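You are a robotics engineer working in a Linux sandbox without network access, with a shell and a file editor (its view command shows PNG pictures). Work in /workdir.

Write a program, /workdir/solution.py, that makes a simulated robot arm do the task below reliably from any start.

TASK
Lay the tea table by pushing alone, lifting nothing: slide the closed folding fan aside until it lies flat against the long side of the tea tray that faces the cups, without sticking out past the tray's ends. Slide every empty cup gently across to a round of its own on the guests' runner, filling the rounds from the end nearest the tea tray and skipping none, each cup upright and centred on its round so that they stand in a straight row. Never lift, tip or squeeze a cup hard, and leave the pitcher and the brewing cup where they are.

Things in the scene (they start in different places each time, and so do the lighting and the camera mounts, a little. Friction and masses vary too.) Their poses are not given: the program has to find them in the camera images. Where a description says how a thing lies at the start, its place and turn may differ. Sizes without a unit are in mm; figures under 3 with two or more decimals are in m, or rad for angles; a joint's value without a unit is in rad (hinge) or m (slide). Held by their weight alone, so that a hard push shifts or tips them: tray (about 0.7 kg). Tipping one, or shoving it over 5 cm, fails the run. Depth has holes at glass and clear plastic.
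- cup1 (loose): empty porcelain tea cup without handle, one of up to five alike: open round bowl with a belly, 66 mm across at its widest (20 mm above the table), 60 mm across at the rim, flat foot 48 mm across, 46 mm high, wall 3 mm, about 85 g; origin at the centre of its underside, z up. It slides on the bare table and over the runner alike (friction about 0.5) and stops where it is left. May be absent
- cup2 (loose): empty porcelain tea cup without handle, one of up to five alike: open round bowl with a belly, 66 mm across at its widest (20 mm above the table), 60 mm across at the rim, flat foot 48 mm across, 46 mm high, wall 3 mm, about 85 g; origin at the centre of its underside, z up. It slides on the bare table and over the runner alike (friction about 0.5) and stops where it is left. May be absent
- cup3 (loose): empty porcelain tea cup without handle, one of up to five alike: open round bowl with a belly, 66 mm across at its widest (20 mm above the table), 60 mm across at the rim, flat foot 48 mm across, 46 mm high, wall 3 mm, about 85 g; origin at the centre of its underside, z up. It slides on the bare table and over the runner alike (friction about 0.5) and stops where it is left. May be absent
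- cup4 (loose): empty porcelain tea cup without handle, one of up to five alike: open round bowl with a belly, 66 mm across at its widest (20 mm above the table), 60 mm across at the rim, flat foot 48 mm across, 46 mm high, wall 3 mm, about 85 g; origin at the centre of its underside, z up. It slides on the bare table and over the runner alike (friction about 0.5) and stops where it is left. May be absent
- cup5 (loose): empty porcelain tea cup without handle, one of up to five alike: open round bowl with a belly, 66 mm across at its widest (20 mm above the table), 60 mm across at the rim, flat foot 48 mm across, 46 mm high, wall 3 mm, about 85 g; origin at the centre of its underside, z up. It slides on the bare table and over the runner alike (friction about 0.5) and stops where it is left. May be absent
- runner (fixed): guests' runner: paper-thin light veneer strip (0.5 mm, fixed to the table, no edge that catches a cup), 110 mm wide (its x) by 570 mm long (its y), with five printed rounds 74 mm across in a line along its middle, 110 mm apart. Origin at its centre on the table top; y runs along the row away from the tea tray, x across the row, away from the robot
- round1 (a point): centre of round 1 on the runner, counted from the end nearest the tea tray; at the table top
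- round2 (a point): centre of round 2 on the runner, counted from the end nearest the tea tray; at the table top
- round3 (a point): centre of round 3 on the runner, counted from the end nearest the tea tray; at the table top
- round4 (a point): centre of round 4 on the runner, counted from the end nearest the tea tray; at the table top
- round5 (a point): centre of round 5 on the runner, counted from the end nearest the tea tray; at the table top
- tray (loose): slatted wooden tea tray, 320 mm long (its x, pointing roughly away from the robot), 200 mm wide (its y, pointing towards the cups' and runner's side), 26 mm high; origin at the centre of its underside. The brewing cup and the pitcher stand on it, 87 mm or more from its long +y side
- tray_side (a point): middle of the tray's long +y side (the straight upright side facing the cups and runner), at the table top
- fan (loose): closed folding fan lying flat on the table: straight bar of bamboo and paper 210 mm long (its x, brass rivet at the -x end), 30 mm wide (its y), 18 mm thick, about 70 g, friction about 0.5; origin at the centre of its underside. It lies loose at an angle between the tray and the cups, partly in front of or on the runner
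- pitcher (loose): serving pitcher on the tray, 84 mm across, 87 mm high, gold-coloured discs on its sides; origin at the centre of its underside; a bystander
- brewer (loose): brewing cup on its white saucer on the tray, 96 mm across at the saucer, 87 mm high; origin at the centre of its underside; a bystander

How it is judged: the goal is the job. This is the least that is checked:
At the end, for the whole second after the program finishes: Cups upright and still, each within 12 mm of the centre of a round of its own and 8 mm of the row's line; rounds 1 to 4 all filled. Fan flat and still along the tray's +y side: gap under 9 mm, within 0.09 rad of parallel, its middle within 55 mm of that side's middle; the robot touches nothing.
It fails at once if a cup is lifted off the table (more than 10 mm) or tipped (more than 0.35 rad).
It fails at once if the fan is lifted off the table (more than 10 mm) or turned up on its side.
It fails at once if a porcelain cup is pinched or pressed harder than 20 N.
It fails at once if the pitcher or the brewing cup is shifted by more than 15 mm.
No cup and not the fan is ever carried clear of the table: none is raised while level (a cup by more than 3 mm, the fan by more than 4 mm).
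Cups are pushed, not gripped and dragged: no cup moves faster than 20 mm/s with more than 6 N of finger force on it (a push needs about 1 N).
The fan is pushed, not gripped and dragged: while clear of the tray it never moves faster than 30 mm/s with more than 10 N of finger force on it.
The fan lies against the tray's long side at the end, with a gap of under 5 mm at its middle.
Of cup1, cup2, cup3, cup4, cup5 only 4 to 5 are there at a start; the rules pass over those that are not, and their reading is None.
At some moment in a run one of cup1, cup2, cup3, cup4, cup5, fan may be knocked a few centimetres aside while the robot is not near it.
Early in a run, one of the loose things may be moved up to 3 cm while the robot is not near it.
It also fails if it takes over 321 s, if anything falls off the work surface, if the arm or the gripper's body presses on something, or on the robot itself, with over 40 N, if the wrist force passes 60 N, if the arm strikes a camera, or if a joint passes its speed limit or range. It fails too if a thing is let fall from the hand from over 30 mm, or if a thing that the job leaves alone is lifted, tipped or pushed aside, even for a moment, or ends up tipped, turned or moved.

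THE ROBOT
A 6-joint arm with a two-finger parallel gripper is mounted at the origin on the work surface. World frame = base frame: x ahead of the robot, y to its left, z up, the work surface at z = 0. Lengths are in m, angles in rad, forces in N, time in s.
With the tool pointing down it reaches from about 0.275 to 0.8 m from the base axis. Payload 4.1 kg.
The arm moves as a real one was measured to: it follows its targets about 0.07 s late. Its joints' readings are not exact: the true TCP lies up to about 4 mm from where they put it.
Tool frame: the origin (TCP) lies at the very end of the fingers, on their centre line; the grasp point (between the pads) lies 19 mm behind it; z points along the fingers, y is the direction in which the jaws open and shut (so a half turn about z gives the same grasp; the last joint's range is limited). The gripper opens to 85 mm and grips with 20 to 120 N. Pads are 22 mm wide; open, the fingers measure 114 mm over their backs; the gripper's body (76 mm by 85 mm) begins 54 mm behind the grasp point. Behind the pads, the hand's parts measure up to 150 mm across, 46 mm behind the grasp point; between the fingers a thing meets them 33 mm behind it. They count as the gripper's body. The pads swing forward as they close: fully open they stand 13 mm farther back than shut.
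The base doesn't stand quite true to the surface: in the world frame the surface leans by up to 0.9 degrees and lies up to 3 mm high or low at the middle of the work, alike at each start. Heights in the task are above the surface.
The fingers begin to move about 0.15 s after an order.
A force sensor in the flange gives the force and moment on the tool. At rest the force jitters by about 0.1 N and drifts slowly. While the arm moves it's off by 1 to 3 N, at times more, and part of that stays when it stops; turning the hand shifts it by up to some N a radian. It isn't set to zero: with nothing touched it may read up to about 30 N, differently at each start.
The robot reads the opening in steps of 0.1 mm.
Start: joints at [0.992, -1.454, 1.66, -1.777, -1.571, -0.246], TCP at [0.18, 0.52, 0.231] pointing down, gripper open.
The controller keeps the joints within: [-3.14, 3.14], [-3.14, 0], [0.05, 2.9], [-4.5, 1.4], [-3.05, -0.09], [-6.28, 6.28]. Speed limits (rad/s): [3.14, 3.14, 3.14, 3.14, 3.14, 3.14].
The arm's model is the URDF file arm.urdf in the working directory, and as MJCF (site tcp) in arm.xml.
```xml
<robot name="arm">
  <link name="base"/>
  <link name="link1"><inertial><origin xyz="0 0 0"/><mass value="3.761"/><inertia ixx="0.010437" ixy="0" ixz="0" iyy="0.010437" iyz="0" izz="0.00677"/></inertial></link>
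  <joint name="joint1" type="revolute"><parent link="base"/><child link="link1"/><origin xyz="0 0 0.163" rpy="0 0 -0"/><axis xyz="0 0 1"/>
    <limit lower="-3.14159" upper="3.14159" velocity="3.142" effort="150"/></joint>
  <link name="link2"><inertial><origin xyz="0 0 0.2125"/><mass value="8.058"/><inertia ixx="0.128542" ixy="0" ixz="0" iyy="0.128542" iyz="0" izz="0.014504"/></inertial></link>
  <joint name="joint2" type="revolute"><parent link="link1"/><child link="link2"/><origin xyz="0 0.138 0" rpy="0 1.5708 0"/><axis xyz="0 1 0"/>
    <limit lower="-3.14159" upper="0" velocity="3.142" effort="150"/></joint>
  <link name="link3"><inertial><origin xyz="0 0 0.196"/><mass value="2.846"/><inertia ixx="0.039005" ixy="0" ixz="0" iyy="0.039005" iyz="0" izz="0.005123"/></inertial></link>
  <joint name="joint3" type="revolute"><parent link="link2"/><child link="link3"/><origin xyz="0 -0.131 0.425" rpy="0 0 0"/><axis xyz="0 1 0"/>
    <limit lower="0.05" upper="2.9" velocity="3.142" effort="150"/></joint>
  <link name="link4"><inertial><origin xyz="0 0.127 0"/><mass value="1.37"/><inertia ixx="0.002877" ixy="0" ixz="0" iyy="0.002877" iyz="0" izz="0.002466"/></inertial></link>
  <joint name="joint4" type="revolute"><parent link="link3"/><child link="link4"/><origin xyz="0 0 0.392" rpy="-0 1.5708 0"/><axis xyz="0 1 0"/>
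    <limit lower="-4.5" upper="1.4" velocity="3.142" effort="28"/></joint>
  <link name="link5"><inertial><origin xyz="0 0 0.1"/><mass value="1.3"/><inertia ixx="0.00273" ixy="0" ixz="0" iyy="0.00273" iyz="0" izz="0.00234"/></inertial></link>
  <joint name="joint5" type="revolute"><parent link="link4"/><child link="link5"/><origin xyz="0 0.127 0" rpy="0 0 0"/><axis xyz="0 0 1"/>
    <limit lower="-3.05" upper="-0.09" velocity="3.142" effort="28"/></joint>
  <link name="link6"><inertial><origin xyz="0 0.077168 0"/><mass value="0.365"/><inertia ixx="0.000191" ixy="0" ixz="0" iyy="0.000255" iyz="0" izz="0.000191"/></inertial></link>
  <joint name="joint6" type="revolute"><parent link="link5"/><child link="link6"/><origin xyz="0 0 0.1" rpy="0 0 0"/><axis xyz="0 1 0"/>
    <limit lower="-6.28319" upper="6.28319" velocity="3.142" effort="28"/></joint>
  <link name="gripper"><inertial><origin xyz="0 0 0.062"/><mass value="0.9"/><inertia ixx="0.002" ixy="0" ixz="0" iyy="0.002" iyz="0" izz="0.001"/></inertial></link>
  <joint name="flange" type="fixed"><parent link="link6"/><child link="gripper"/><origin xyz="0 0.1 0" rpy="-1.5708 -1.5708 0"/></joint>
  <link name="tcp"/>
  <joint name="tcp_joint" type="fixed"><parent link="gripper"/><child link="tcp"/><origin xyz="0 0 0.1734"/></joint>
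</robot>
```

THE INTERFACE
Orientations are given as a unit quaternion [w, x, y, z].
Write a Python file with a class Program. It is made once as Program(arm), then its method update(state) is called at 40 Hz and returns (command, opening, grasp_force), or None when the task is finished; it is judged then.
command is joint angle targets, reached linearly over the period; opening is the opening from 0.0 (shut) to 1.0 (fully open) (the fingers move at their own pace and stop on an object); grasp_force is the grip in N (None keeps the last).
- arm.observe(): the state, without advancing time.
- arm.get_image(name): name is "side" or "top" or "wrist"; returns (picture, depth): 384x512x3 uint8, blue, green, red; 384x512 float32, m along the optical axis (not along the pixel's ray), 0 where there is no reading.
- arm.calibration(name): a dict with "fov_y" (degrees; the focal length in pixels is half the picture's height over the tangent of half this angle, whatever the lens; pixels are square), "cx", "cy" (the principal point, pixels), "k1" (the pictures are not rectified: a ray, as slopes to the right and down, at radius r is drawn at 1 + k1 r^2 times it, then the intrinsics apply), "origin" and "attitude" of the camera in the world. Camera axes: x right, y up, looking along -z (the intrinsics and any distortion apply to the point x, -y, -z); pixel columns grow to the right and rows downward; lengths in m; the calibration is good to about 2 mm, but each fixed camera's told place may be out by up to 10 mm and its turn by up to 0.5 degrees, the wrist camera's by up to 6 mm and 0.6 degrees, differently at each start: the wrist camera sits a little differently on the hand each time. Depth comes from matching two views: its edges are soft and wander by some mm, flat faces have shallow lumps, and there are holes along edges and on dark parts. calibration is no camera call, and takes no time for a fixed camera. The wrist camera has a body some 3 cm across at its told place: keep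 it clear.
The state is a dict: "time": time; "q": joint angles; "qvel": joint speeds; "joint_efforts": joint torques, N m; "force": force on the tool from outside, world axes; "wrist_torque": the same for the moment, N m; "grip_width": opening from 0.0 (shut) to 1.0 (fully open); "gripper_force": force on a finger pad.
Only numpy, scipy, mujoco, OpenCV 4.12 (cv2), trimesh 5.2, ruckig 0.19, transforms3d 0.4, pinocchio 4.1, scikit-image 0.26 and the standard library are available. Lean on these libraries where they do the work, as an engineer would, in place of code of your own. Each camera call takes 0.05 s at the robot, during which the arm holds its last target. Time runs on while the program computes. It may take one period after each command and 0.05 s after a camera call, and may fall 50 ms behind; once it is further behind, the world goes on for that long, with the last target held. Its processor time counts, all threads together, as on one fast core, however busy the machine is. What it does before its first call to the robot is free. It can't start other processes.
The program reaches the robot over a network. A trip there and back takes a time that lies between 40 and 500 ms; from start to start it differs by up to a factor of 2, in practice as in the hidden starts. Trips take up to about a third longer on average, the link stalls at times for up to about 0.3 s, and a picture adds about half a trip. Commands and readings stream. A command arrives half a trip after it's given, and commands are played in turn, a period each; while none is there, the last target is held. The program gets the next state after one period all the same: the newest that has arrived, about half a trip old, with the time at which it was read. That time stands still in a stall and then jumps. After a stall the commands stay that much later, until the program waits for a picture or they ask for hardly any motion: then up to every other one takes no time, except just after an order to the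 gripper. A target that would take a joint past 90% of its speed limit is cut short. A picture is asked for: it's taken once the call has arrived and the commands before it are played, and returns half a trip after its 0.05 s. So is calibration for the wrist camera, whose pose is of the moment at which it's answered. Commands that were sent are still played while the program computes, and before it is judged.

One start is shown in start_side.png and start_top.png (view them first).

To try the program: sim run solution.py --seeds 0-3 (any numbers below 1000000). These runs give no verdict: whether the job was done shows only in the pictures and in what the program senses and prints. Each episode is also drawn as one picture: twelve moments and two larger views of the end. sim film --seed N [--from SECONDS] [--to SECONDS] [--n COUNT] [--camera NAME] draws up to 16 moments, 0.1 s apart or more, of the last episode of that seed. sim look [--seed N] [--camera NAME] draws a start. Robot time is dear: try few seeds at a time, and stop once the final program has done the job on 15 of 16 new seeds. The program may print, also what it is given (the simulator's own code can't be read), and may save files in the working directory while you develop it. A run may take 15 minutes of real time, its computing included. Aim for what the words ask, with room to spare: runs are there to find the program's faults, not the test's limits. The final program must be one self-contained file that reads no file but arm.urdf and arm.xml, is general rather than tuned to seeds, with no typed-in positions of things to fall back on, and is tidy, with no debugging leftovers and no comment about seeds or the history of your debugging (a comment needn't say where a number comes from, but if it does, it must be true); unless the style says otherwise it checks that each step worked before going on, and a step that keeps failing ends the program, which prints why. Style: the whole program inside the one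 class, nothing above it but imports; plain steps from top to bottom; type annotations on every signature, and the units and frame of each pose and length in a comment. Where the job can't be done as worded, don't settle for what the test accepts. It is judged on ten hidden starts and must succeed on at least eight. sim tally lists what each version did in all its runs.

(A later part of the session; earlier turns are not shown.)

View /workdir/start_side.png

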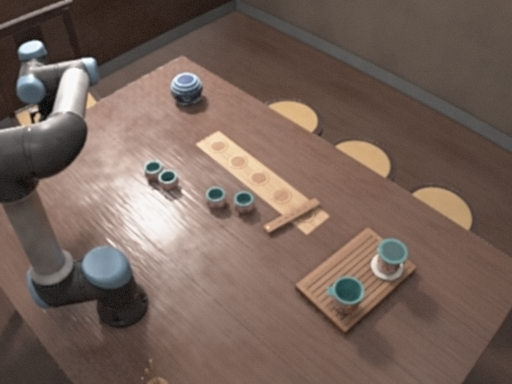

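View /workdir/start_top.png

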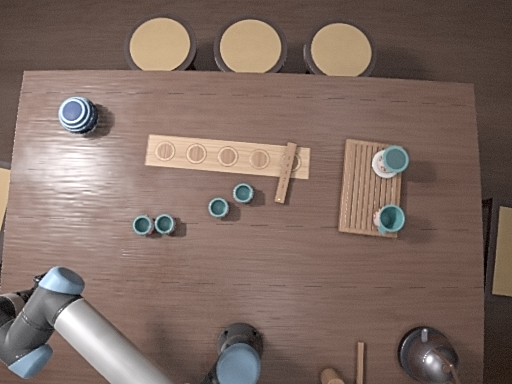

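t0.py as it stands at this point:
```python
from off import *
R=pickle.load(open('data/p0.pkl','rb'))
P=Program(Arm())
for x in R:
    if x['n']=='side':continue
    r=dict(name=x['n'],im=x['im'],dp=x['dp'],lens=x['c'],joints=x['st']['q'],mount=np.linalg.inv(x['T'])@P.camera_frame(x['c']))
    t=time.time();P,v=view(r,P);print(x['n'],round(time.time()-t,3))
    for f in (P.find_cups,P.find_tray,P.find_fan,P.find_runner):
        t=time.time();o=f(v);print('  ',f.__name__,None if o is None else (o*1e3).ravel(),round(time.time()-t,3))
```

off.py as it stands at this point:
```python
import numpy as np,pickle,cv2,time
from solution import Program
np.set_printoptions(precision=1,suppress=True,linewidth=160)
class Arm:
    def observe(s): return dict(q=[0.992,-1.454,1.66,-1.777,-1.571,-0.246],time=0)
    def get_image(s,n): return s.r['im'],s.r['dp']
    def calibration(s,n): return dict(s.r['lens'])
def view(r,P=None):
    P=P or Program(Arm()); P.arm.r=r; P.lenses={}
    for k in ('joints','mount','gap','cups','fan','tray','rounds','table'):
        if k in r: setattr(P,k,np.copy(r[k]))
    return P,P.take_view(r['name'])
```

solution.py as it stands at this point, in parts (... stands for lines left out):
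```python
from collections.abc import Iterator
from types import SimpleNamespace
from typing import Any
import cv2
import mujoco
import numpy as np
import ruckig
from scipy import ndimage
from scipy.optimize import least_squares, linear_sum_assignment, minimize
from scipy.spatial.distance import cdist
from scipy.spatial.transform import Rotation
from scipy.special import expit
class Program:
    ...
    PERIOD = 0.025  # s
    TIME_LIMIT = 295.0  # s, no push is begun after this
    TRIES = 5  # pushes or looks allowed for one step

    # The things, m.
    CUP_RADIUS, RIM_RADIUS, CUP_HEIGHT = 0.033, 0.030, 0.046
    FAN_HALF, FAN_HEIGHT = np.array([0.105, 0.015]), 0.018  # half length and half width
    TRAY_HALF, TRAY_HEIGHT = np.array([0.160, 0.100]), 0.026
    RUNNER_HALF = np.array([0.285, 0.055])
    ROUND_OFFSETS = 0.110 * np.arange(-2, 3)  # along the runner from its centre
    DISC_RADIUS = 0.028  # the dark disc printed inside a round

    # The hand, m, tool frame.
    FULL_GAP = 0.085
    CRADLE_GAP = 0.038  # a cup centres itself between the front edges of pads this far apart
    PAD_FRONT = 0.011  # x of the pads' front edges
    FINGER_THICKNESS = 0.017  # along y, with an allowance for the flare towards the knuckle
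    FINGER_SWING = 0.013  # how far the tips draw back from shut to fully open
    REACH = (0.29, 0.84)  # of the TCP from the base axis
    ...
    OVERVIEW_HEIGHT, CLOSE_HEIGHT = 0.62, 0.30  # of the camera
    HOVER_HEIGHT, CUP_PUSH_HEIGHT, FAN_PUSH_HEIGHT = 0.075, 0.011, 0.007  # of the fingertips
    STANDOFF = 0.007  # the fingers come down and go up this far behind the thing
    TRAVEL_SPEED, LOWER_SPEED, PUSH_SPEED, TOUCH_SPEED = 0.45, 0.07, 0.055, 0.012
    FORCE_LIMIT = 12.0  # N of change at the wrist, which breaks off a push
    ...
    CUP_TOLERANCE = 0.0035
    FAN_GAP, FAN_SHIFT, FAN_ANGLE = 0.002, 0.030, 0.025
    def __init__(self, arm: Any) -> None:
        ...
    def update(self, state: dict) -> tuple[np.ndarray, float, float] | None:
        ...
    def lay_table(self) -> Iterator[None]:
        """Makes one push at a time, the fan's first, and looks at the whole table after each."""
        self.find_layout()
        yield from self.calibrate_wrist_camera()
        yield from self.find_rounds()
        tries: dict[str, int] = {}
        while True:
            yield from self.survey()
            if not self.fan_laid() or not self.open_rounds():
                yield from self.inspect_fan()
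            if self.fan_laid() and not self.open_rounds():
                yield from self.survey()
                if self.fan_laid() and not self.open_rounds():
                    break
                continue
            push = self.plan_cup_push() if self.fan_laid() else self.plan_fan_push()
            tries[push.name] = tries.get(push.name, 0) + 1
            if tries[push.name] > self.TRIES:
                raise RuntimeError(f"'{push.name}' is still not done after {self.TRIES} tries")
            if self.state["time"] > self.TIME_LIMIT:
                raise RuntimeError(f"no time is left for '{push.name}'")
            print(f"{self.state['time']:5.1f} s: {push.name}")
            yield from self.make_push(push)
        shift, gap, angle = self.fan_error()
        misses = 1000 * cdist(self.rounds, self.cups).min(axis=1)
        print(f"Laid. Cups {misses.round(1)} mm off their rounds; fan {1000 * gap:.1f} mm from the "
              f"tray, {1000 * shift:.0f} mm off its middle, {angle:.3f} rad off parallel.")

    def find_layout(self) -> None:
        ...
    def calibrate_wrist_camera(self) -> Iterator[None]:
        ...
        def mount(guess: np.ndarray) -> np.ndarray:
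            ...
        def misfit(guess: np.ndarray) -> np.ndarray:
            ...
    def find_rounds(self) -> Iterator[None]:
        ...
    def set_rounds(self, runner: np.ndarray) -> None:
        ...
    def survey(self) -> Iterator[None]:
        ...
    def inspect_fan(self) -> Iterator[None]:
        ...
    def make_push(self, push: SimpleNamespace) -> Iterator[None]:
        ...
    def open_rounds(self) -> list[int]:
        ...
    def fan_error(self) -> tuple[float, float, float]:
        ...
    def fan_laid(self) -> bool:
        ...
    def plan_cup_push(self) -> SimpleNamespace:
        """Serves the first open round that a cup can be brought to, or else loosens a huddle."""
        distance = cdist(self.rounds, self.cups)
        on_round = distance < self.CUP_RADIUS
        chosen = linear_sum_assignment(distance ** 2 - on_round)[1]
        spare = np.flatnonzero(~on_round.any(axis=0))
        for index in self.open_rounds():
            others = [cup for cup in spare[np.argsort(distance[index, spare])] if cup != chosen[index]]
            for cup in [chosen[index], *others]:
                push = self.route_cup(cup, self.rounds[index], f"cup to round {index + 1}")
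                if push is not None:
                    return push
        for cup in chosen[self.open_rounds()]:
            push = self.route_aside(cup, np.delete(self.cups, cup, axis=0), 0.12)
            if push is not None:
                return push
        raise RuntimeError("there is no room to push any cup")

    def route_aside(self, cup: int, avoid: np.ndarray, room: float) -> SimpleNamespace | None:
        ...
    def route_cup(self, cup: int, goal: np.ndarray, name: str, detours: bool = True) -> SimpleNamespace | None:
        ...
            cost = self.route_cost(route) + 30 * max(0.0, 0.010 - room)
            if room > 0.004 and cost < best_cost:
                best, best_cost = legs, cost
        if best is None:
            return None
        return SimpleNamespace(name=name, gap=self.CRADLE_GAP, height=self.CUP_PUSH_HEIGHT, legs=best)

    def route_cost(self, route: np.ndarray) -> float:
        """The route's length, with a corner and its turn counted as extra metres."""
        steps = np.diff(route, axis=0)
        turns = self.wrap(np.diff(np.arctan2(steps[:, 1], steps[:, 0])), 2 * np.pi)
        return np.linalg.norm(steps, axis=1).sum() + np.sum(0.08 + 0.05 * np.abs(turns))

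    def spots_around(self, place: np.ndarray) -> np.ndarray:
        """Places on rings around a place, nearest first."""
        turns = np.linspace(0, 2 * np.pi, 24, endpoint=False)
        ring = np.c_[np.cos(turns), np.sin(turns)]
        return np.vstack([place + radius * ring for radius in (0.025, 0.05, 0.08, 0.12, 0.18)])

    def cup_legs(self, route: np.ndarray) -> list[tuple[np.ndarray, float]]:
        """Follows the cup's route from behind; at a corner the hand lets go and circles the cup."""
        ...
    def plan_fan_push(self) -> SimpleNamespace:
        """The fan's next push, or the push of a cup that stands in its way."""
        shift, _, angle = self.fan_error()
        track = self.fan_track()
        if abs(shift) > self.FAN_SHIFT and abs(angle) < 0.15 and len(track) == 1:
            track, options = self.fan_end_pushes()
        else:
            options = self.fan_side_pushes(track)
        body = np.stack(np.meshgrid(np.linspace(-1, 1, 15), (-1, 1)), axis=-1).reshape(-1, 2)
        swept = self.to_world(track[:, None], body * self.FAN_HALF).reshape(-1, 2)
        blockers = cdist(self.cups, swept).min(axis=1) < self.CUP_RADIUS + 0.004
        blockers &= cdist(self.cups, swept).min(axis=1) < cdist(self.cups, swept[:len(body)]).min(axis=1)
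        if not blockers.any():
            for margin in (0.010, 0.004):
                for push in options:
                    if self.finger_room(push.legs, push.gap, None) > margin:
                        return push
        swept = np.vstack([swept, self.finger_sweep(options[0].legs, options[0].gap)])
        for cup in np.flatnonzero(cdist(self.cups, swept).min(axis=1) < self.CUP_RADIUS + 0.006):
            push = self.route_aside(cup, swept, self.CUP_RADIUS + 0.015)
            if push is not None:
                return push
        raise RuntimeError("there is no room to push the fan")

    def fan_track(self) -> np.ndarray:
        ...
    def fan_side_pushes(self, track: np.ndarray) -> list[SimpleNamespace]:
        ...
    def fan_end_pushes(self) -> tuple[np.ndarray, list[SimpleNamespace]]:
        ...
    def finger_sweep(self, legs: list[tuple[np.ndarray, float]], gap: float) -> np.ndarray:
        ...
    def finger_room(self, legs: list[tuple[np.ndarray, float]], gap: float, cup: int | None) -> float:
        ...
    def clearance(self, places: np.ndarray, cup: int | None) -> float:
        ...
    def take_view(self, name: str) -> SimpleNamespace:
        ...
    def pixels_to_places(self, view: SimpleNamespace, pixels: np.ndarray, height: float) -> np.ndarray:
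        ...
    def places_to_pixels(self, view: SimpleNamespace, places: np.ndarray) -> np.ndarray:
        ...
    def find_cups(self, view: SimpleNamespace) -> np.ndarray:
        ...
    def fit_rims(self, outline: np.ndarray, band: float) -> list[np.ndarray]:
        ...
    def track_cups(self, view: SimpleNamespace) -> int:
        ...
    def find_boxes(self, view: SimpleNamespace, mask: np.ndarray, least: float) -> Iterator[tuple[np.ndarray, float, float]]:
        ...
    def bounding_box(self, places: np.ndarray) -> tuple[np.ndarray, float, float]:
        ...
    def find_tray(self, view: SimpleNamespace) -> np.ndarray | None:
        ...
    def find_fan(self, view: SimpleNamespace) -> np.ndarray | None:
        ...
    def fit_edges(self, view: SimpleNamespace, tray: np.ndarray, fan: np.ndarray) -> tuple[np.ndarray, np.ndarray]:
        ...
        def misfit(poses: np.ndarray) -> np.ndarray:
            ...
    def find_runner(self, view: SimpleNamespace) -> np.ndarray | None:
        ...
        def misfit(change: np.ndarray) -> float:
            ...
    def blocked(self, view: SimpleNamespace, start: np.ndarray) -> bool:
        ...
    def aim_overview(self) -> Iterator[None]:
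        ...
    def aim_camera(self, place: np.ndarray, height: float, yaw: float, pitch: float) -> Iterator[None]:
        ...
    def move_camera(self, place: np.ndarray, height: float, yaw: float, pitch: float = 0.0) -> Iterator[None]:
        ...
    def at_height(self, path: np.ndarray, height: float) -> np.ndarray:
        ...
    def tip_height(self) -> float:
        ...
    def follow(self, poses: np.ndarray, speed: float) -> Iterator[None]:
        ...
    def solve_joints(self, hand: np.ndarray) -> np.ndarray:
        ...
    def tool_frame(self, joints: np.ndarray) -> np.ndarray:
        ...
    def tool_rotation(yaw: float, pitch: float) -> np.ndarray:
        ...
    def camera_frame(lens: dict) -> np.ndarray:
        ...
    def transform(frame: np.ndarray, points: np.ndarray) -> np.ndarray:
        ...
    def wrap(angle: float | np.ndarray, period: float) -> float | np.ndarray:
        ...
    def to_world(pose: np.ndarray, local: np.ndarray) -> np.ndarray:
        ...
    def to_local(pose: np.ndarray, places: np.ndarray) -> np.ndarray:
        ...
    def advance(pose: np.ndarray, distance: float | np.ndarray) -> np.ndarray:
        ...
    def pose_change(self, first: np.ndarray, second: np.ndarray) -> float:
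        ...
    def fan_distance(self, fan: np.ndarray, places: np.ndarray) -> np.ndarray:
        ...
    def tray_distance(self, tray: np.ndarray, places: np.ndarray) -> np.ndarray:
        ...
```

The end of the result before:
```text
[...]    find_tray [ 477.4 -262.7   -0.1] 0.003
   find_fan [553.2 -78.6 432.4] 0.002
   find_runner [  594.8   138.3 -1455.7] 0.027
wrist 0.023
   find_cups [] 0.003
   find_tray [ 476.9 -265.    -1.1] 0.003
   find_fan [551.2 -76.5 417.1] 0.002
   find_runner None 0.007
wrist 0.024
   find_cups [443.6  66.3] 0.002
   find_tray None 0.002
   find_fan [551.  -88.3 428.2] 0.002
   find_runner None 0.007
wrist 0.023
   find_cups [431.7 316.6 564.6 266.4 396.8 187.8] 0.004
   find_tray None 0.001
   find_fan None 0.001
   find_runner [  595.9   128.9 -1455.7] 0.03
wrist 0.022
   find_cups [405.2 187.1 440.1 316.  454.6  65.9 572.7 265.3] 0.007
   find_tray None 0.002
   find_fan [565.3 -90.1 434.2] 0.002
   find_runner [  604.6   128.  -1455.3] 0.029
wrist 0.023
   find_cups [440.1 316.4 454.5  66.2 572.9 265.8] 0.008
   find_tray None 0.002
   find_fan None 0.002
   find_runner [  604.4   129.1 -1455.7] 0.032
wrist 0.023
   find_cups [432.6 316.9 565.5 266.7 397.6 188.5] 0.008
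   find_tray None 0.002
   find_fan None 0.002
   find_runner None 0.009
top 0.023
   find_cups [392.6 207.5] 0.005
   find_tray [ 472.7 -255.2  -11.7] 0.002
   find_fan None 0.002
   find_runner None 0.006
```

```bash
cd /workdir; cat >> t0.py <<'E'
x=R[3];r=dict(name=x['n'],im=x['im'],dp=x['dp'],lens=x['c'],joints=x['st']['q'],mount=np.linalg.inv(x['T'])@P.camera_frame(x['c']))
P,v=view(r,P);ru=P.find_runner(v)
from scipy import ndimage
c=P.to_world(ru,np.array([0,0.]));a=np.linspace(0,6.28,60)
print([(k,int(ndimage.map_coordinates(v.picture[...,1]*1.,P.places_to_pixels(v,c+k/1e3*np.c_[np.cos(a),np.sin(a)]).T[::-1],order=1).mean())) for k in range(23,41)])
E
python t0.py | tail -1
cat > go.sh <<'E'
cat solution.py hook.py > dbg.py; sim run dbg.py --seeds $1
E
sh go.sh 1
```

```text
[(23, 136), (24, 134), (25, 133), (26, 141), (27, 182), (28, 215), (29, 217), (30, 216), (31, 216), (32, 217), (33, 214), (34, 179), (35, 142), (36, 141), (37, 176), (38, 209), (39, 212), (40, 209)]
seed 1: ran (82.17 s, 0.83 s of it while the program computed)
  peaks (forces smoothed over 0.04 s; joint_speed as a share of its limit): {'wrist_N': 2.67, 'joint_speed': 0.65}
  printed:
    calib t 10.2167 table [ 9.9 -1.8 -2.6] z(.55,0) 2.9 mount [  78.2   17.3 -141.9] told [  76.1   13.5 -143.3]
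       moved [17.7 15.2 17.2 15.5] err []
       fan err [ 70.8 174.4 441.6] tray [ 481.3 -270.8  -25. ]
     15.9 s: fan to the tray
       legs 3 len 0.164 hover shift 0.0 pad force 0.1
       moved [0.3 0.2 0.4 0.2] err []
       fan err [50.7 15.3 -3. ] tray [ 480.6 -270.7  -25.9]
     29.4 s: fan along the tray
       legs 2 len 0.058 hover shift 0.0 pad force 0.1
       moved [ 0.3 68.3  0.1  0.2] err []
       fan err [ 0.  16.  -9.8] tray [ 480.7 -270.7  -26.2]
     42.2 s: fan to the tray
       legs 3 len 0.024 hover shift 0.0 pad force 1.1
       moved [0.1 0.2 0.1 0.3] err []
     51.2 s: cup to round 1
       legs 2 len 0.367 hover shift 0.2 pad force 0.2
       moved [3.584e+02 1.000e-01 2.000e-01 3.000e-01] err [[-1.6, 1.2]]
     65.8 s: cup to round 2
       legs 2 len 0.353 hover shift 0.4 pad force 0.1
       moved [2.000e-01 1.000e-01 3.437e+02 0.000e+00] err [[-1.7, 1.3], [-1.7, 0.8]]
    Stopped: there is no room to push any cup.
    saved data/r214164505.pkl
seed 1 drawn, picture: /workdir/pics/film_2_1.png
1 run
```

View /workdir/pics/film_2_1.png

```bash
cd /workdir; cat > mont.py <<'E'
from off import *
import sys
R,L=pickle.load(open(sys.argv[1],'rb'))
idx=[int(a) for a in sys.argv[2:]] or range(len(R))[-12:]
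im=[cv2.putText(R[i]['im'].copy(),f"{i} t={R[i]['t']:.0f}",(5,20),0,.6,(255,255,255),2) for i in idx]
while len(im)%3: im.append(im[0]*0)
cv2.imwrite('m.png',np.vstack([np.hstack(im[i:i+3]) for i in range(0,len(im),3)]))
print(len(R),R[-1]['cups']*1e3,R[-1]['rounds']*1e3)
E
python mont.py data/r214164505.pkl
```

View /workdir/m.png

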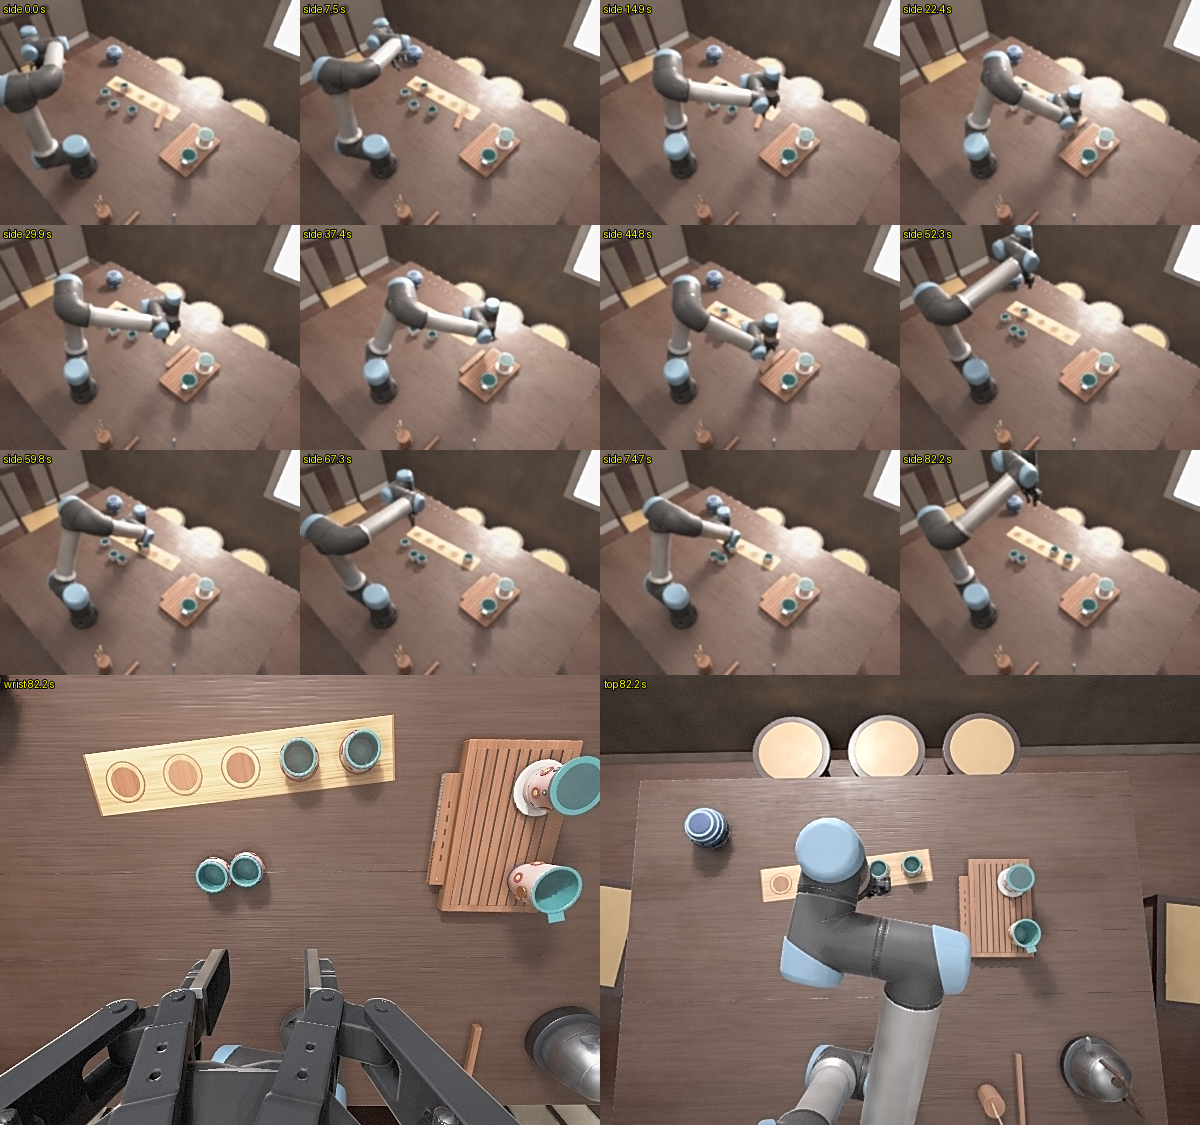

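```text
22 [[621.5 -84.7]
 [411.5 129. ]
 [438.1 321.9]
 [401.3 193.9]] [[623.1 -86. ]
 [611.6  23.4]
 [600.2 132.8]
 [588.8 242.2]]
```

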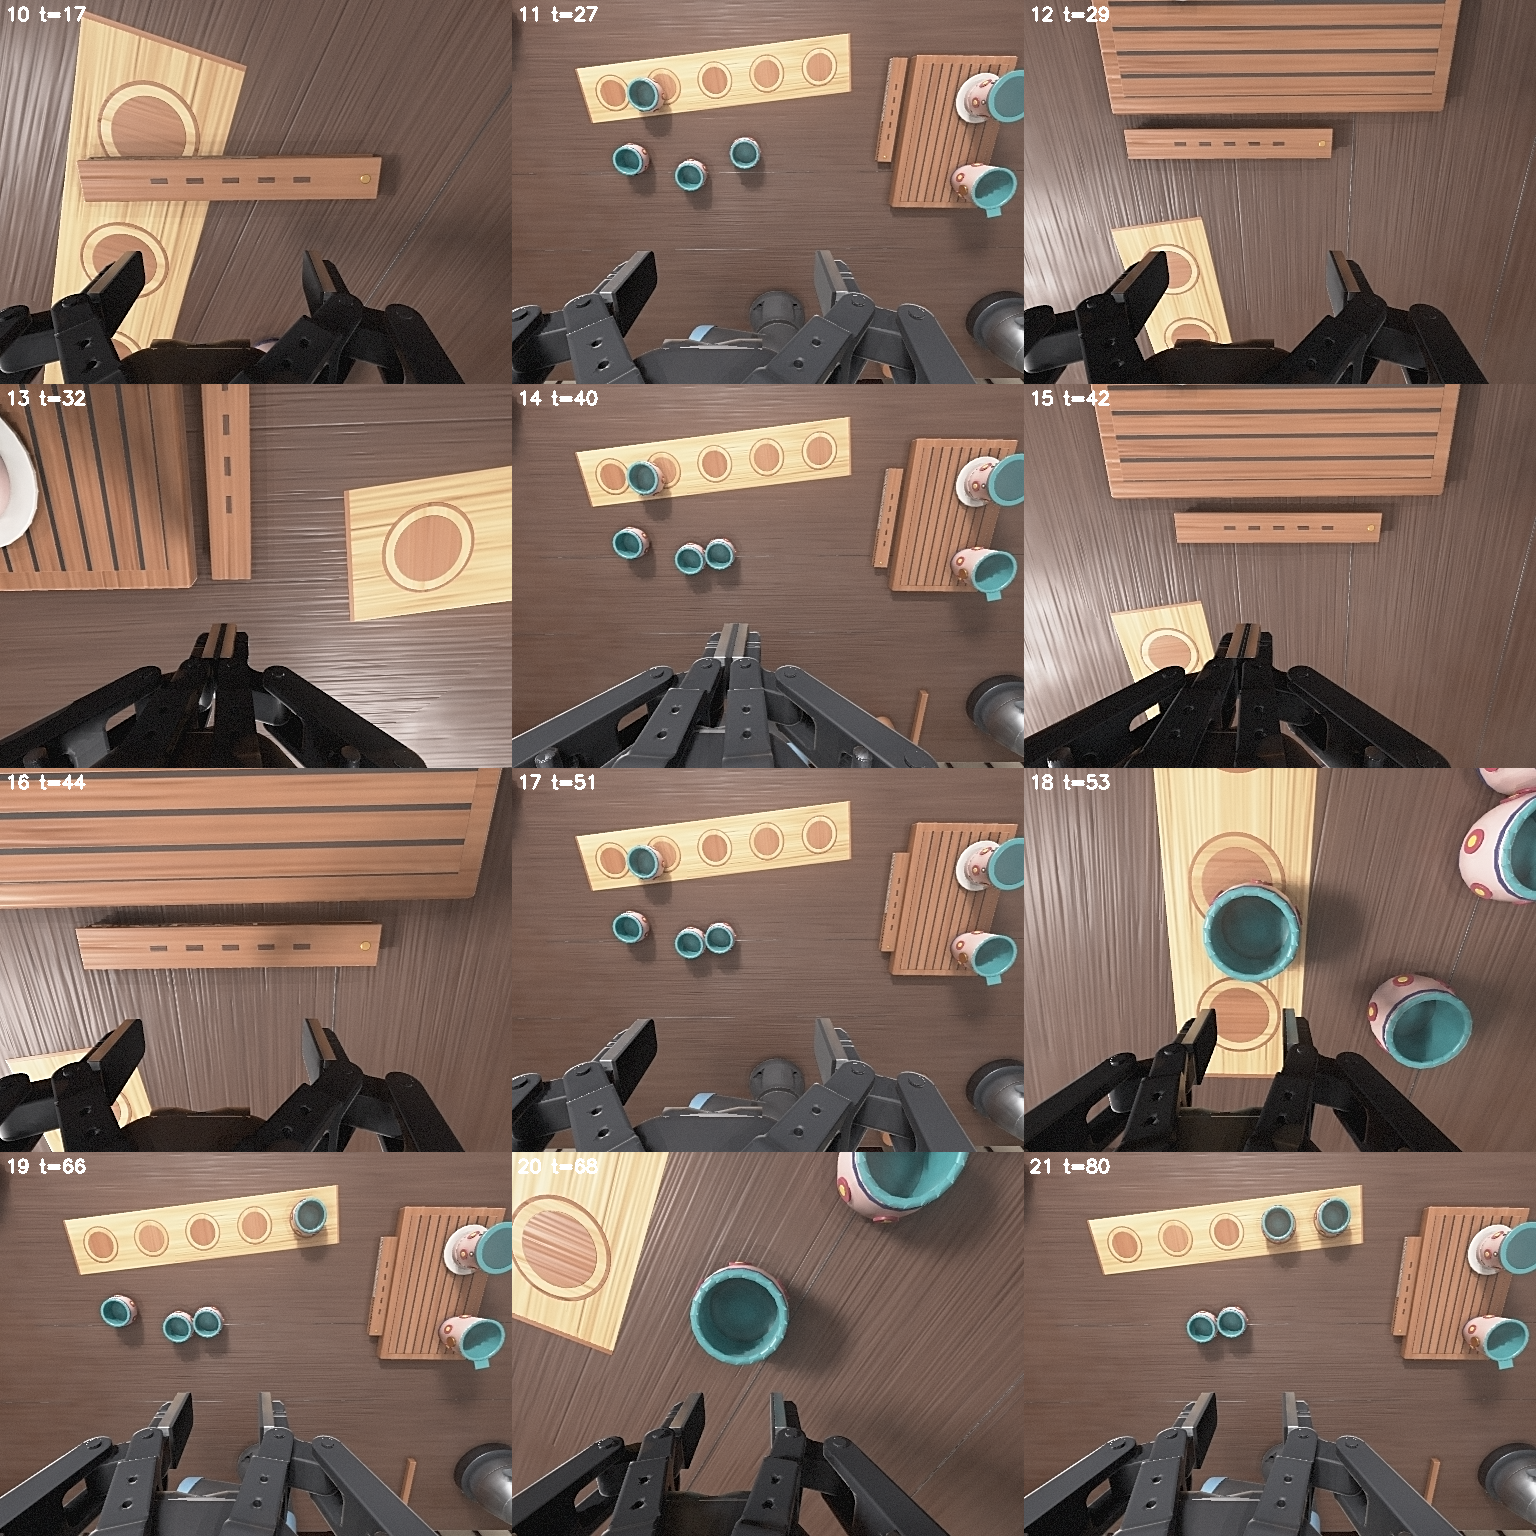

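```bash
cd /workdir; python - <<'E'
s=open('solution.py').read()
def rep(a,b):
    global s
    assert s.count(a)==1,a
    s=s.replace(a,b)
rep("DISC_RADIUS = 0.028","DISC_RADIUS = 0.027")
rep("""        while True:
            yield from self.survey()
            if not self.fan_laid() or not self.open_rounds():
                yield from self.inspect_fan()
            if self.fan_laid() and not self.open_rounds():
                yield from self.survey()
                if self.fan_laid() and not self.open_rounds():
                    break
                continue
            push = self.plan_cup_push() if self.fan_laid() else self.plan_fan_push()
""","""        fan_done = False
        while True:
            yield from self.survey()
            if not (fan_done and self.fan_laid() and self.open_rounds()):
                yield from self.inspect_fan()
            fan_done = self.fan_laid()
            if fan_done and not self.open_rounds():
                yield from self.survey()
                if self.fan_laid() and not self.open_rounds():
                    break
                continue
            push = self.plan_cup_push() if fan_done else self.plan_fan_push()
""")
a=s.index("        for cup in chosen[self.open_rounds()]:"); b=s.index("    def route_cost(")
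s=s[:a]+'''        return self.plan_loosening(chosen[self.open_rounds()])

    def plan_loosening(self, cups: np.ndarray) -> SimpleNamespace:
        """The short straight push that gains one of these cups most room and brushes others least."""
        best, best_gain = None, -np.inf
        for cup in cups:
            start = self.cups[cup]
            for spot in self.spots_around(start, (0.04, 0.08)):
                route = np.array([start, spot])
                gain = min(self.clearance(spot, cup), 0.08) - self.clearance(start, cup)
                gain += 3 * min(self.cup_room(cup, route), 0.0)
                if gain > best_gain and self.tray_distance(self.tray, spot) > 0.08:
                    legs = self.cup_legs(route)
                    if self.finger_room(legs, self.CRADLE_GAP, cup) > 0.003:
                        best, best_gain = legs, gain
        if best is None:
            raise RuntimeError("there is no room to push any cup")
        return self.cup_push("cup away from its neighbours", best)

    def route_cup(self, cup: int, goal: np.ndarray, detours: bool) -> list[tuple[np.ndarray, float]] | None:
        """The legs of the shortest roomy push to the goal: straight, or else with one corner."""
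        start = self.cups[cup]
        if self.clearance(goal, cup) < self.CUP_RADIUS + 0.005:
            return None
        routes = [np.array([start, goal])]
        if detours:
            corners = self.spots_around(start, (0.03, 0.06, 0.11, 0.18))
            routes += [np.array([start, corner, goal]) for corner in corners]
        best, best_cost = None, np.inf
        for route in sorted(routes, key=self.route_cost):
            if self.route_cost(route) > best_cost:
                break
            room = self.cup_room(cup, route)
            if room > 0.004:
                legs = self.cup_legs(route)
                room = min(room, self.finger_room(legs, self.CRADLE_GAP, cup))
                cost = self.route_cost(route) + 30 * max(0.0, 0.010 - room)
                if room > 0.004 and cost < best_cost:
                    best, best_cost = legs, cost
        return best

    def cup_room(self, cup: int, route: np.ndarray) -> float:
        """The cup's least clearance on a route, not counting what it starts beside and only leaves."""
        least = self.clearance(np.linspace(route[:-1], route[1:], 40).reshape(-1, 2), cup)
        return np.inf if least > self.clearance(route[0], cup) - 0.0003 else least - self.CUP_RADIUS

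    def cup_push(self, name: str, legs: list[tuple[np.ndarray, float]]) -> SimpleNamespace:
        return SimpleNamespace(name=name, gap=self.CRADLE_GAP, height=self.CUP_PUSH_HEIGHT, legs=legs)

'''+s[b:]
rep("""                push = self.route_cup(cup, self.rounds[index], f"cup to round {index + 1}")
                if push is not None:
                    return push
""","""                legs = self.route_cup(cup, self.rounds[index], detours=True)
                if legs is not None:
                    return self.cup_push(f"cup to round {index + 1}", legs)
""")
rep("""def spots_around(self, place: np.ndarray) -> np.ndarray:
        \"\"\"Places on rings around a place, nearest first.\"\"\"
        turns = np.linspace(0, 2 * np.pi, 24, endpoint=False)""","""def spots_around(self, place: np.ndarray, radii: tuple[float, ...]) -> np.ndarray:
        \"\"\"Places on rings around a place.\"\"\"
        turns = np.linspace(0, 2 * np.pi, 48, endpoint=False)""")
rep("for radius in (0.025, 0.05, 0.08, 0.12, 0.18)])","for radius in radii])")
rep("""        for cup in np.flatnonzero(cdist(self.cups, swept).min(axis=1) < self.CUP_RADIUS + 0.006):
            push = self.route_aside(cup, swept, self.CUP_RADIUS + 0.015)
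            if push is not None:
                return push
        raise RuntimeError("there is no room to push the fan")
""","""        return self.plan_clearing(swept)

    def plan_clearing(self, swept: np.ndarray) -> SimpleNamespace:
        \"\"\"A push that takes a cup away from the places that the fan and the fingers must pass.\"\"\"
        blockers = np.flatnonzero(cdist(self.cups, swept).min(axis=1) < self.CUP_RADIUS + 0.006)
        if not len(blockers):
            raise RuntimeError("the fan is out of reach")
        for cup in blockers:
            spots = self.spots_around(self.cups[cup], (0.03, 0.06, 0.11, 0.18))
            for spot in spots[cdist(spots, swept).min(axis=1) > self.CUP_RADIUS + 0.015]:
                legs = self.route_cup(cup, spot, detours=False)
                if legs is not None:
                    return self.cup_push("cup out of the fan's way", legs)
        return self.plan_loosening(blockers)
""")
open('solution.py','w').write(s)
E
cat > plantest.py <<'E'
from off import *
import sys,collections
from scipy.spatial.distance import cdist
P=Program(Arm()); stats=collections.Counter(); mx=0; NP=[];TT=[]
def shove(P,cup):
    for _ in range(4):
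        for i in range(len(P.cups)):
            for j in range(len(P.cups)):
                if i!=j and j!=cup:
                    d=P.cups[j]-P.cups[i];n=np.linalg.norm(d)
                    if n<.066: P.cups[j]+=d/n*(.066-n)
for seed in range(int(sys.argv[1]),int(sys.argv[2])):
    g=np.random.default_rng(seed); U=g.uniform
    ya=U(-.13,.13); run=np.array([U(.56,.68),U(0,.15),ya+np.pi/2])
    P.tray=np.array([U(.46,.58),run[1]-.285-U(.06,.16),U(-.18,.18)])
    while 1:
        P.fan=np.r_[P.to_world(P.tray,np.array([U(-.1,.11),U(.05,.4)])),U(-.8,.8)]
        sh,gap,an=P.fan_error()
        if gap-.105*abs(np.sin(an))>.005:break
    n=g.integers(4,6);C=[]
    while len(C)<n:
        c=np.array([U(.36,.68),U(-.02,.45)])
        if np.linalg.norm(c)<.79 and P.fan_distance(P.fan,c)>.045 and all(np.linalg.norm(c-k)>.072 for k in C):C.append(c)
    P.cups=np.array(C);P.set_rounds(run);kn=g.integers(0,9);names=[];T=0
    try:
      for step in range(22):
        if step==kn:
            a=U(0,6.28);d=np.array([np.cos(a),np.sin(a)])*.002;k=g.integers(-2,n);w=U(-.015,.015)
            for _ in range(g.integers(10,36)):
                if k<0:
                    f=P.fan+np.r_[d,w];cs=P.to_world(f,np.array([[1,1],[1,-1],[-1,1],[-1,-1]])*P.FAN_HALF)
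                    if P.to_local(P.tray,cs)[:,1].min()>-.001 and P.fan_distance(f,P.cups).min()>.033:P.fan=f
                elif min(P.fan_distance(P.fan,P.cups[k]+d),P.tray_distance(P.tray,P.cups[k]+d))>.033: P.cups[k]+=d;shove(P,k)
        if P.fan_laid() and not P.open_rounds():
            if step>kn:break
            continue
        t=time.time();p=P.plan_cup_push() if P.fan_laid() else P.plan_fan_push();mx=max(mx,time.time()-t);names.append(p.name);stats[p.name[:12]]+=1
        if names.count(p.name)>5: raise RuntimeError('tries')
        T+=9+sum(np.linalg.norm(np.diff(a[:,:2],axis=0),axis=1).sum()/v+.4 for a,v in p.legs)
        s,e=p.legs[0][0][0],p.legs[-1][0][-1]
        assert abs(np.vstack([a for a,v in p.legs])[:,2]).max()<5.2
        if p.name.startswith('cup'):
            b=.011+np.sqrt(.033**2-.019**2);k=cdist([P.advance(s,b+.007)[:2]],P.cups).argmin()
            for a,v in p.legs:
                for q in a:
                    if np.linalg.norm(P.cups[k]-q[:2])<b: P.cups[k]=P.advance(q,b)[:2];shove(P,k)
            if len(p.legs)>2:stats['corner']+=1
        elif 'along' in p.name: P.fan=P.fan_end_pushes()[0][-1]
        else: P.fan=P.fan_track()[-1];T+=3
      else: raise RuntimeError('steps')
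      NP.append(len(names));TT.append(T)
    except RuntimeError as e: print(seed,e,names,np.array(P.fan_error())*1e3,np.linalg.norm(P.cups,axis=1).max().round(3));stats['fail']+=1
print(stats,'maxplan',mx,np.bincount(NP),np.percentile(TT,[50,95,100]))
E
export OMP_NUM_THREADS=1; for i in 0 1 2 3; do python plantest.py ${i}00 $((i+1))00 > pt$i.txt 2>&1 & done; wait; cat pt?.txt
```

```text
0 tries ['fan to the tray', 'cup to round 1', 'cup to round 2', 'cup to round 3', 'cup to round 4', 'cup to round 5', 'cup away from its neighbours', 'cup away from its neighbours', 'cup away from its neighbours', 'cup away from its neighbours', 'cup away from its neighbours', 'cup away from its neighbours'] [-2.2 -0.   0. ] 0.666
5 there is no room to push any cup ['fan to the tray', 'fan to the tray', 'cup to round 1', 'cup to round 2', 'cup to round 4', 'cup away from its neighbours'] [29.4  0.   0. ] 0.843
11 tries ['fan to the tray', 'fan along the tray', 'fan to the tray', 'cup to round 1', 'cup to round 2', 'cup to round 3', 'cup away from its neighbours', 'cup away from its neighbours', 'cup away from its neighbours', 'cup away from its neighbours', 'cup away from its neighbours', 'cup away from its neighbours'] [-0.  0.  0.] 0.626
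13 tries ['fan to the tray', 'fan along the tray', 'fan to the tray', 'cup to round 1', 'cup to round 2', 'cup to round 3', 'cup away from its neighbours', 'cup away from its neighbours', 'cup away from its neighbours', 'cup away from its neighbours', 'cup away from its neighbours', 'cup away from its neighbours'] [-0.  0.  0.] 0.69
19 tries ['fan to the tray', 'cup to round 1', 'cup to round 2', 'cup to round 3', 'cup to round 4', 'cup away from its neighbours', 'cup away from its neighbours', 'cup away from its neighbours', 'cup away from its neighbours', 'cup away from its neighbours', 'cup away from its neighbours'] [ 2.5 -0.   0. ] 0.74
29 there is no room to push any cup ['fan to the tray', 'cup to round 1', 'cup to round 2', 'cup to round 4', 'cup away from its neighbours', 'cup away from its neighbours'] [-9.2  0.   0. ] 0.847
33 tries ['fan to the tray', 'cup to round 1', 'cup to round 2', 'cup to round 3', 'cup to round 4', 'cup to round 5', 'cup away from its neighbours', 'cup away from its neighbours', 'cup away from its neighbours', 'cup away from its neighbours', 'cup away from its neighbours', 'cup away from its neighbours'] [-1.2 -0.   0. ] 0.725
48 tries ['fan to the tray', 'cup to round 1', 'cup to round 2', 'cup to round 5', 'cup away from its neighbours', 'cup away from its neighbours', 'cup away from its neighbours', 'cup away from its neighbours', 'cup away from its neighbours', 'cup away from its neighbours'] [-0.  0.  0.] 0.711
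57 tries ['fan to the tray', 'cup to round 1', 'cup to round 2', 'cup away from its neighbours', 'cup away from its neighbours', 'cup away from its neighbours', 'cup away from its neighbours', 'cup away from its neighbours', 'cup away from its neighbours'] [ 0.4 -0.   0. ] 0.634
73 the fan is out of reach ['fan to the tray'] [82.9 15.   0. ] 0.621
Counter({'cup to round': 475, 'fan to the t': 140, 'corner': 77, 'cup away fro': 47, 'fan along th': 26, 'fail': 10, 'cup out of t': 9}) maxplan 0.3163619041442871 [ 0  0  0  0  1 14 27 23 17  7  1] [102.7 133.8 155.8]
100 tries ['fan to the tray', 'cup to round 1', 'cup to round 2', 'cup to round 3', 'cup away from its neighbours', 'cup away from its neighbours', 'cup away from its neighbours', 'cup away from its neighbours', 'cup away from its neighbours', 'cup away from its neighbours'] [ 1.1 -0.   0. ] 0.693
103 tries ['fan to the tray', 'cup to round 1', 'cup to round 2', 'cup to round 3', 'cup to round 4', 'cup to round 5', 'cup away from its neighbours', 'cup away from its neighbours', 'cup away from its neighbours', 'cup away from its neighbours', 'cup away from its neighbours', 'cup away from its neighbours'] [-3.6 -0.   0. ] 0.682
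128 tries ["cup out of the fan's way", "cup out of the fan's way", 'fan to the tray', 'cup to round 1', 'cup to round 2', 'cup to round 5', 'cup away from its neighbours', 'cup away from its neighbours', 'cup away from its neighbours', 'cup away from its neighbours', 'cup away from its neighbours', 'cup away from its neighbours'] [ 9.1 -0.   0. ] 0.671
132 tries ["cup out of the fan's way", 'fan to the tray', 'cup to round 1', 'cup to round 2', 'cup away from its neighbours', 'cup away from its neighbours', 'cup away from its neighbours', 'cup away from its neighbours', 'cup away from its neighbours', 'cup away from its neighbours'] [-3.6 -0.   0. ] 0.646
137 tries ['fan to the tray', 'cup to round 1', 'cup to round 2', 'cup to round 3', 'cup to round 4', 'cup to round 5', 'cup away from its neighbours', 'cup away from its neighbours', 'cup away from its neighbours', 'cup away from its neighbours', 'cup away from its neighbours', 'cup away from its neighbours'] [1.3 0.  0. ] 0.639
143 tries ['fan to the tray', 'cup to round 1', 'cup to round 2', 'cup away from its neighbours', 'cup to round 3', 'cup away from its neighbours', 'cup away from its neighbours', 'cup away from its neighbours', 'cup away from its neighbours', 'cup away from its neighbours'] [-4.6  0.   0. ] 0.701
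156 tries ['fan to the tray', 'cup to round 1', 'cup to round 2', 'cup to round 3', 'cup away from its neighbours', 'cup away from its neighbours', 'cup away from its neighbours', 'cup away from its neighbours', 'cup away from its neighbours', 'cup away from its neighbours'] [ 3. -0.  0.] 0.577
166 tries ['fan to the tray', 'cup to round 1', 'cup to round 2', 'cup to round 3', 'cup to round 4', 'cup away from its neighbours', 'cup away from its neighbours', 'cup away from its neighbours', 'cup away from its neighbours', 'cup away from its neighbours', 'cup away from its neighbours'] [0.2 0.  0. ] 0.646
181 tries ['fan to the tray', 'cup to round 1', 'cup to round 2', 'cup to round 3', 'cup away from its neighbours', 'cup away from its neighbours', 'cup away from its neighbours', 'cup away from its neighbours', 'cup away from its neighbours', 'cup away from its neighbours'] [5. 0. 0.] 0.826
191 there is no room to push any cup ['fan to the tray', 'cup to round 1', 'cup to round 3', 'cup to round 4', 'cup to round 5', 'cup away from its neighbours', 'cup away from its neighbours', 'cup away from its neighbours', 'cup away from its neighbours'] [-3.4  0.   0. ] 0.863
Counter({'cup to round': 480, 'fan to the t': 136, 'corner': 72, 'cup away fro': 59, 'fan along th': 33, 'fail': 10, 'cup out of t': 7}) maxplan 0.49654674530029297 [ 0  0  0  0  0 11 28 27 19  5] [104.1 126.6 138.3]
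202 tries ['fan to the tray', 'cup to round 1', 'cup to round 2', 'cup to round 3', 'cup away from its neighbours', 'cup to round 4', 'cup to round 5', 'cup away from its neighbours', 'cup away from its neighbours', 'cup away from its neighbours', 'cup away from its neighbours', 'cup away from its neighbours'] [-0.9  0.   0. ] 0.71
209 there is no room to push any cup ['fan to the tray', 'cup to round 1', 'cup to round 2', 'cup to round 4', 'cup away from its neighbours', 'cup away from its neighbours', 'cup away from its neighbours'] [0.8 0.  0. ] 0.862
210 tries ['fan to the tray', 'cup to round 1', 'cup to round 2', 'cup to round 3', 'cup to round 4', 'cup to round 5', 'cup away from its neighbours', 'cup away from its neighbours', 'cup away from its neighbours', 'cup away from its neighbours', 'cup away from its neighbours', 'cup away from its neighbours'] [-0.7 -0.   0. ] 0.69
214 the fan is out of reach ['fan to the tray'] [93.4 15.   0. ] 0.718
215 tries ['fan to the tray', 'cup to round 1', 'cup to round 2', 'cup away from its neighbours', 'cup away from its neighbours', 'cup away from its neighbours', 'cup away from its neighbours', 'cup away from its neighbours', 'cup away from its neighbours'] [ 1.1 -0.   0. ] 0.833
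229 tries ['fan to the tray', 'cup to round 1', 'cup to round 2', 'cup to round 3', 'cup to round 4', 'cup to round 5', 'cup away from its neighbours', 'cup away from its neighbours', 'cup away from its neighbours', 'cup away from its neighbours', 'cup away from its neighbours', 'cup away from its neighbours'] [4.4 0.  0. ] 0.725
230 tries ["cup out of the fan's way", "cup out of the fan's way", 'fan to the tray', 'cup to round 1', 'cup to round 2', 'cup to round 3', 'cup to round 4', 'cup to round 5', 'cup away from its neighbours', 'cup away from its neighbours', 'cup away from its neighbours', 'cup away from its neighbours', 'cup away from its neighbours', 'cup away from its neighbours'] [-2.4  0.   0. ] 0.741
232 tries ['fan to the tray', 'cup to round 1', 'cup to round 2', 'cup away from its neighbours', 'cup away from its neighbours', 'cup away from its neighbours', 'cup away from its neighbours', 'cup away from its neighbours', 'cup away from its neighbours'] [-1.1  0.   0. ] 0.698
245 tries ['fan to the tray', 'fan to the tray', 'cup to round 1', 'cup to round 2', 'cup to round 5', 'cup away from its neighbours', 'cup away from its neighbours', 'cup away from its neighbours', 'cup away from its neighbours', 'cup away from its neighbours', 'cup away from its neighbours'] [28.2 -0.   0. ] 0.665
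246 tries ["cup out of the fan's way", "cup out of the fan's way", 'fan to the tray', 'cup to round 1', 'cup to round 2', 'cup to round 3', 'cup away from its neighbours', 'cup away from its neighbours', 'cup away from its neighbours', 'cup away from its neighbours', 'cup away from its neighbours', 'cup away from its neighbours'] [ 4.3 -0.   0. ] 0.614
248 there is no room to push any cup ['fan to the tray', 'cup to round 1', 'cup to round 2', 'cup to round 2', 'cup to round 4', 'cup away from its neighbours', 'cup away from its neighbours'] [20.  0.  0.] 0.853
251 tries ['fan to the tray', 'fan along the tray', 'fan to the tray', 'cup to round 1', 'cup to round 2', 'cup away from its neighbours', 'cup away from its neighbours', 'cup away from its neighbours', 'cup away from its neighbours', 'cup away from its neighbours', 'cup away from its neighbours'] [ 0. -0.  0.] 0.695
254 tries ['fan to the tray', 'cup to round 1', 'cup to round 2', 'cup away from its neighbours', 'cup away from its neighbours', 'cup away from its neighbours', 'cup away from its neighbours', 'cup away from its neighbours', 'cup away from its neighbours'] [20.2  0.   0. ] 0.873
255 tries ['cup away from its neighbours', 'fan to the tray', 'cup to round 1', 'cup to round 2', 'cup to round 3', 'cup to round 2', 'cup away from its neighbours', 'cup away from its neighbours', 'cup away from its neighbours', 'cup away from its neighbours', 'cup away from its neighbours'] [-4.3  0.   0. ] 0.643
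258 tries ['fan to the tray', 'cup to round 1', 'cup to round 2', 'cup to round 3', 'cup to round 4', 'cup to round 5', 'cup away from its neighbours', 'cup away from its neighbours', 'cup away from its neighbours', 'cup away from its neighbours', 'cup away from its neighbours', 'cup away from its neighbours'] [-2.3 -0.   0. ] 0.781
261 there is no room to push any cup ['fan to the tray', 'cup to round 1', 'cup to round 2', 'cup to round 4', 'cup away from its neighbours', 'cup away from its neighbours'] [-3.6  0.   0. ] 0.851
266 tries ["cup out of the fan's way", 'fan to the tray', 'cup to round 1', 'cup to round 2', 'cup to round 5', 'cup away from its neighbours', 'cup away from its neighbours', 'cup away from its neighbours', 'cup away from its neighbours', 'cup away from its neighbours', 'cup away from its neighbours'] [ 2.8 -0.   0. ] 0.726
267 there is no room to push any cup ["cup out of the fan's way", 'fan to the tray', 'cup to round 1', 'cup to round 2', 'cup to round 3', 'cup to round 4'] [-3.8  0.   0. ] 0.648
277 tries ['fan to the tray', 'fan along the tray', 'fan to the tray', 'cup to round 2', 'cup to round 3', 'cup to round 4', 'cup away from its neighbours', 'cup away from its neighbours', 'cup away from its neighbours', 'cup away from its neighbours', 'cup away from its neighbours', 'cup away from its neighbours'] [ 0. -0.  0.] 0.774
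278 tries ["cup out of the fan's way", 'fan to the tray', 'cup to round 1', 'cup to round 2', 'cup to round 3', 'cup to round 4', 'cup to round 5', 'cup away from its neighbours', 'cup away from its neighbours', 'cup away from its neighbours', 'cup away from its neighbours', 'cup away from its neighbours', 'cup away from its neighbours'] [2.8 0.  0. ] 0.622
290 tries ['fan to the tray', 'cup to round 1', 'cup to round 2', 'cup to round 3', 'cup to round 4', 'cup away from its neighbours', 'cup away from its neighbours', 'cup away from its neighbours', 'cup away from its neighbours', 'cup away from its neighbours', 'cup away from its neighbours'] [-18.1   0.    0. ] 0.636
292 tries ['fan to the tray', 'cup to round 1', 'cup to round 2', 'cup to round 4', 'cup away from its neighbours', 'cup away from its neighbours', 'cup away from its neighbours', 'cup away from its neighbours', 'cup away from its neighbours', 'cup away from its neighbours'] [1.5 0.  0. ] 0.69
295 there is no room to push any cup ["cup out of the fan's way", 'cup away from its neighbours', 'cup away from its neighbours'] [  -9.   310.1 -378. ] 0.665
299 tries ['fan to the tray', 'cup to round 1', 'cup to round 2', 'cup to round 5', 'cup away from its neighbours', 'cup away from its neighbours', 'cup away from its neighbours', 'cup away from its neighbours', 'cup away from its neighbours', 'cup away from its neighbours'] [-20.7   0.    0. ] 0.654
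Counter({'cup to round': 449, 'fan to the t': 133, 'cup away fro': 121, 'corner': 77, 'fan along th': 28, 'fail': 24, 'cup out of t': 15}) maxplan 0.3747713565826416 [ 0  0  0  0  0 10 24 23 13  4  2] [102.7 134.1 157.9]
318 tries ['fan to the tray', 'fan along the tray', 'fan to the tray', 'cup to round 1', 'cup to round 2', 'cup to round 3', 'cup to round 4', 'cup to round 5', 'cup away from its neighbours', 'cup away from its neighbours', 'cup away from its neighbours', 'cup away from its neighbours', 'cup away from its neighbours', 'cup away from its neighbours'] [-0.  0.  0.] 0.737
341 tries ['fan to the tray', 'cup to round 1', 'cup to round 2', 'cup to round 3', 'cup to round 4', 'cup away from its neighbours', 'cup away from its neighbours', 'cup away from its neighbours', 'cup away from its neighbours', 'cup away from its neighbours', 'cup away from its neighbours'] [ 3.5 -0.   0. ] 0.642
348 tries ['fan to the tray', 'cup to round 1', 'cup to round 2', 'cup to round 3', 'cup to round 4', 'cup to round 5', 'cup away from its neighbours', 'cup away from its neighbours', 'cup away from its neighbours', 'cup away from its neighbours', 'cup away from its neighbours', 'cup away from its neighbours'] [3.8 0.  0. ] 0.71
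350 tries ['fan to the tray', 'cup to round 1', 'cup to round 2', 'cup away from its neighbours', 'cup away from its neighbours', 'cup away from its neighbours', 'cup away from its neighbours', 'cup away from its neighbours', 'cup to round 2', 'cup away from its neighbours'] [-1.1  0.   0. ] 0.651
351 tries ['fan to the tray', 'cup to round 1', 'cup to round 2', 'cup to round 3', 'cup to round 4', 'cup away from its neighbours', 'cup away from its neighbours', 'cup away from its neighbours', 'cup away from its neighbours', 'cup away from its neighbours', 'cup away from its neighbours'] [-15.1  -0.    0. ] 0.63
353 there is no room to push any cup ["cup out of the fan's way", 'cup away from its neighbours'] [ -97.7  356.7 -292.3] 0.785
357 tries ['fan to the tray', 'fan along the tray', 'fan to the tray', 'cup to round 1', 'cup to round 2', 'cup to round 3', 'cup to round 4', 'cup to round 5', 'cup away from its neighbours', 'cup away from its neighbours', 'cup away from its neighbours', 'cup away from its neighbours', 'cup away from its neighbours', 'cup away from its neighbours'] [ 0. -0.  0.] 0.651
368 tries ["cup out of the fan's way", 'fan to the tray', 'cup to round 1', 'cup to round 2', 'cup to round 3', 'cup to round 4', 'cup to round 5', 'cup away from its neighbours', 'cup away from its neighbours', 'cup away from its neighbours', 'cup away from its neighbours', 'cup away from its neighbours', 'cup away from its neighbours'] [4.6 0.  0. ] 0.712
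375 tries ['fan to the tray', 'cup to round 1', 'cup to round 2', 'cup to round 3', 'cup to round 4', 'cup away from its neighbours', 'cup away from its neighbours', 'cup away from its neighbours', 'cup away from its neighbours', 'cup away from its neighbours', 'cup away from its neighbours'] [1.9 0.  0. ] 0.709
376 tries ['fan to the tray', 'fan along the tray', 'fan to the tray', 'cup to round 1', 'cup to round 2', 'cup to round 3', 'cup away from its neighbours', 'cup away from its neighbours', 'cup away from its neighbours', 'cup away from its neighbours', 'cup away from its neighbours', 'cup away from its neighbours'] [ 0. -0.  0.] 0.672
382 there is no room to push any cup ["cup out of the fan's way", "cup out of the fan's way", 'cup away from its neighbours'] [ -71.1  366.4 -470.1] 0.702
392 tries ['fan to the tray', 'cup to round 1', 'cup to round 2', 'cup to round 3', 'cup to round 4', 'cup to round 5', 'cup away from its neighbours', 'cup away from its neighbours', 'cup away from its neighbours', 'cup away from its neighbours', 'cup away from its neighbours', 'cup away from its neighbours'] [2.2 0.  0. ] 0.719
Counter({'cup to round': 456, 'fan to the t': 130, 'corner': 76, 'cup away fro': 64, 'fan along th': 25, 'cup out of t': 14, 'fail': 12}) maxplan 0.33617472648620605 [ 0  0  0  0  0 19 29 27 11  2] [ 99.3 124.1 134.5]
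```

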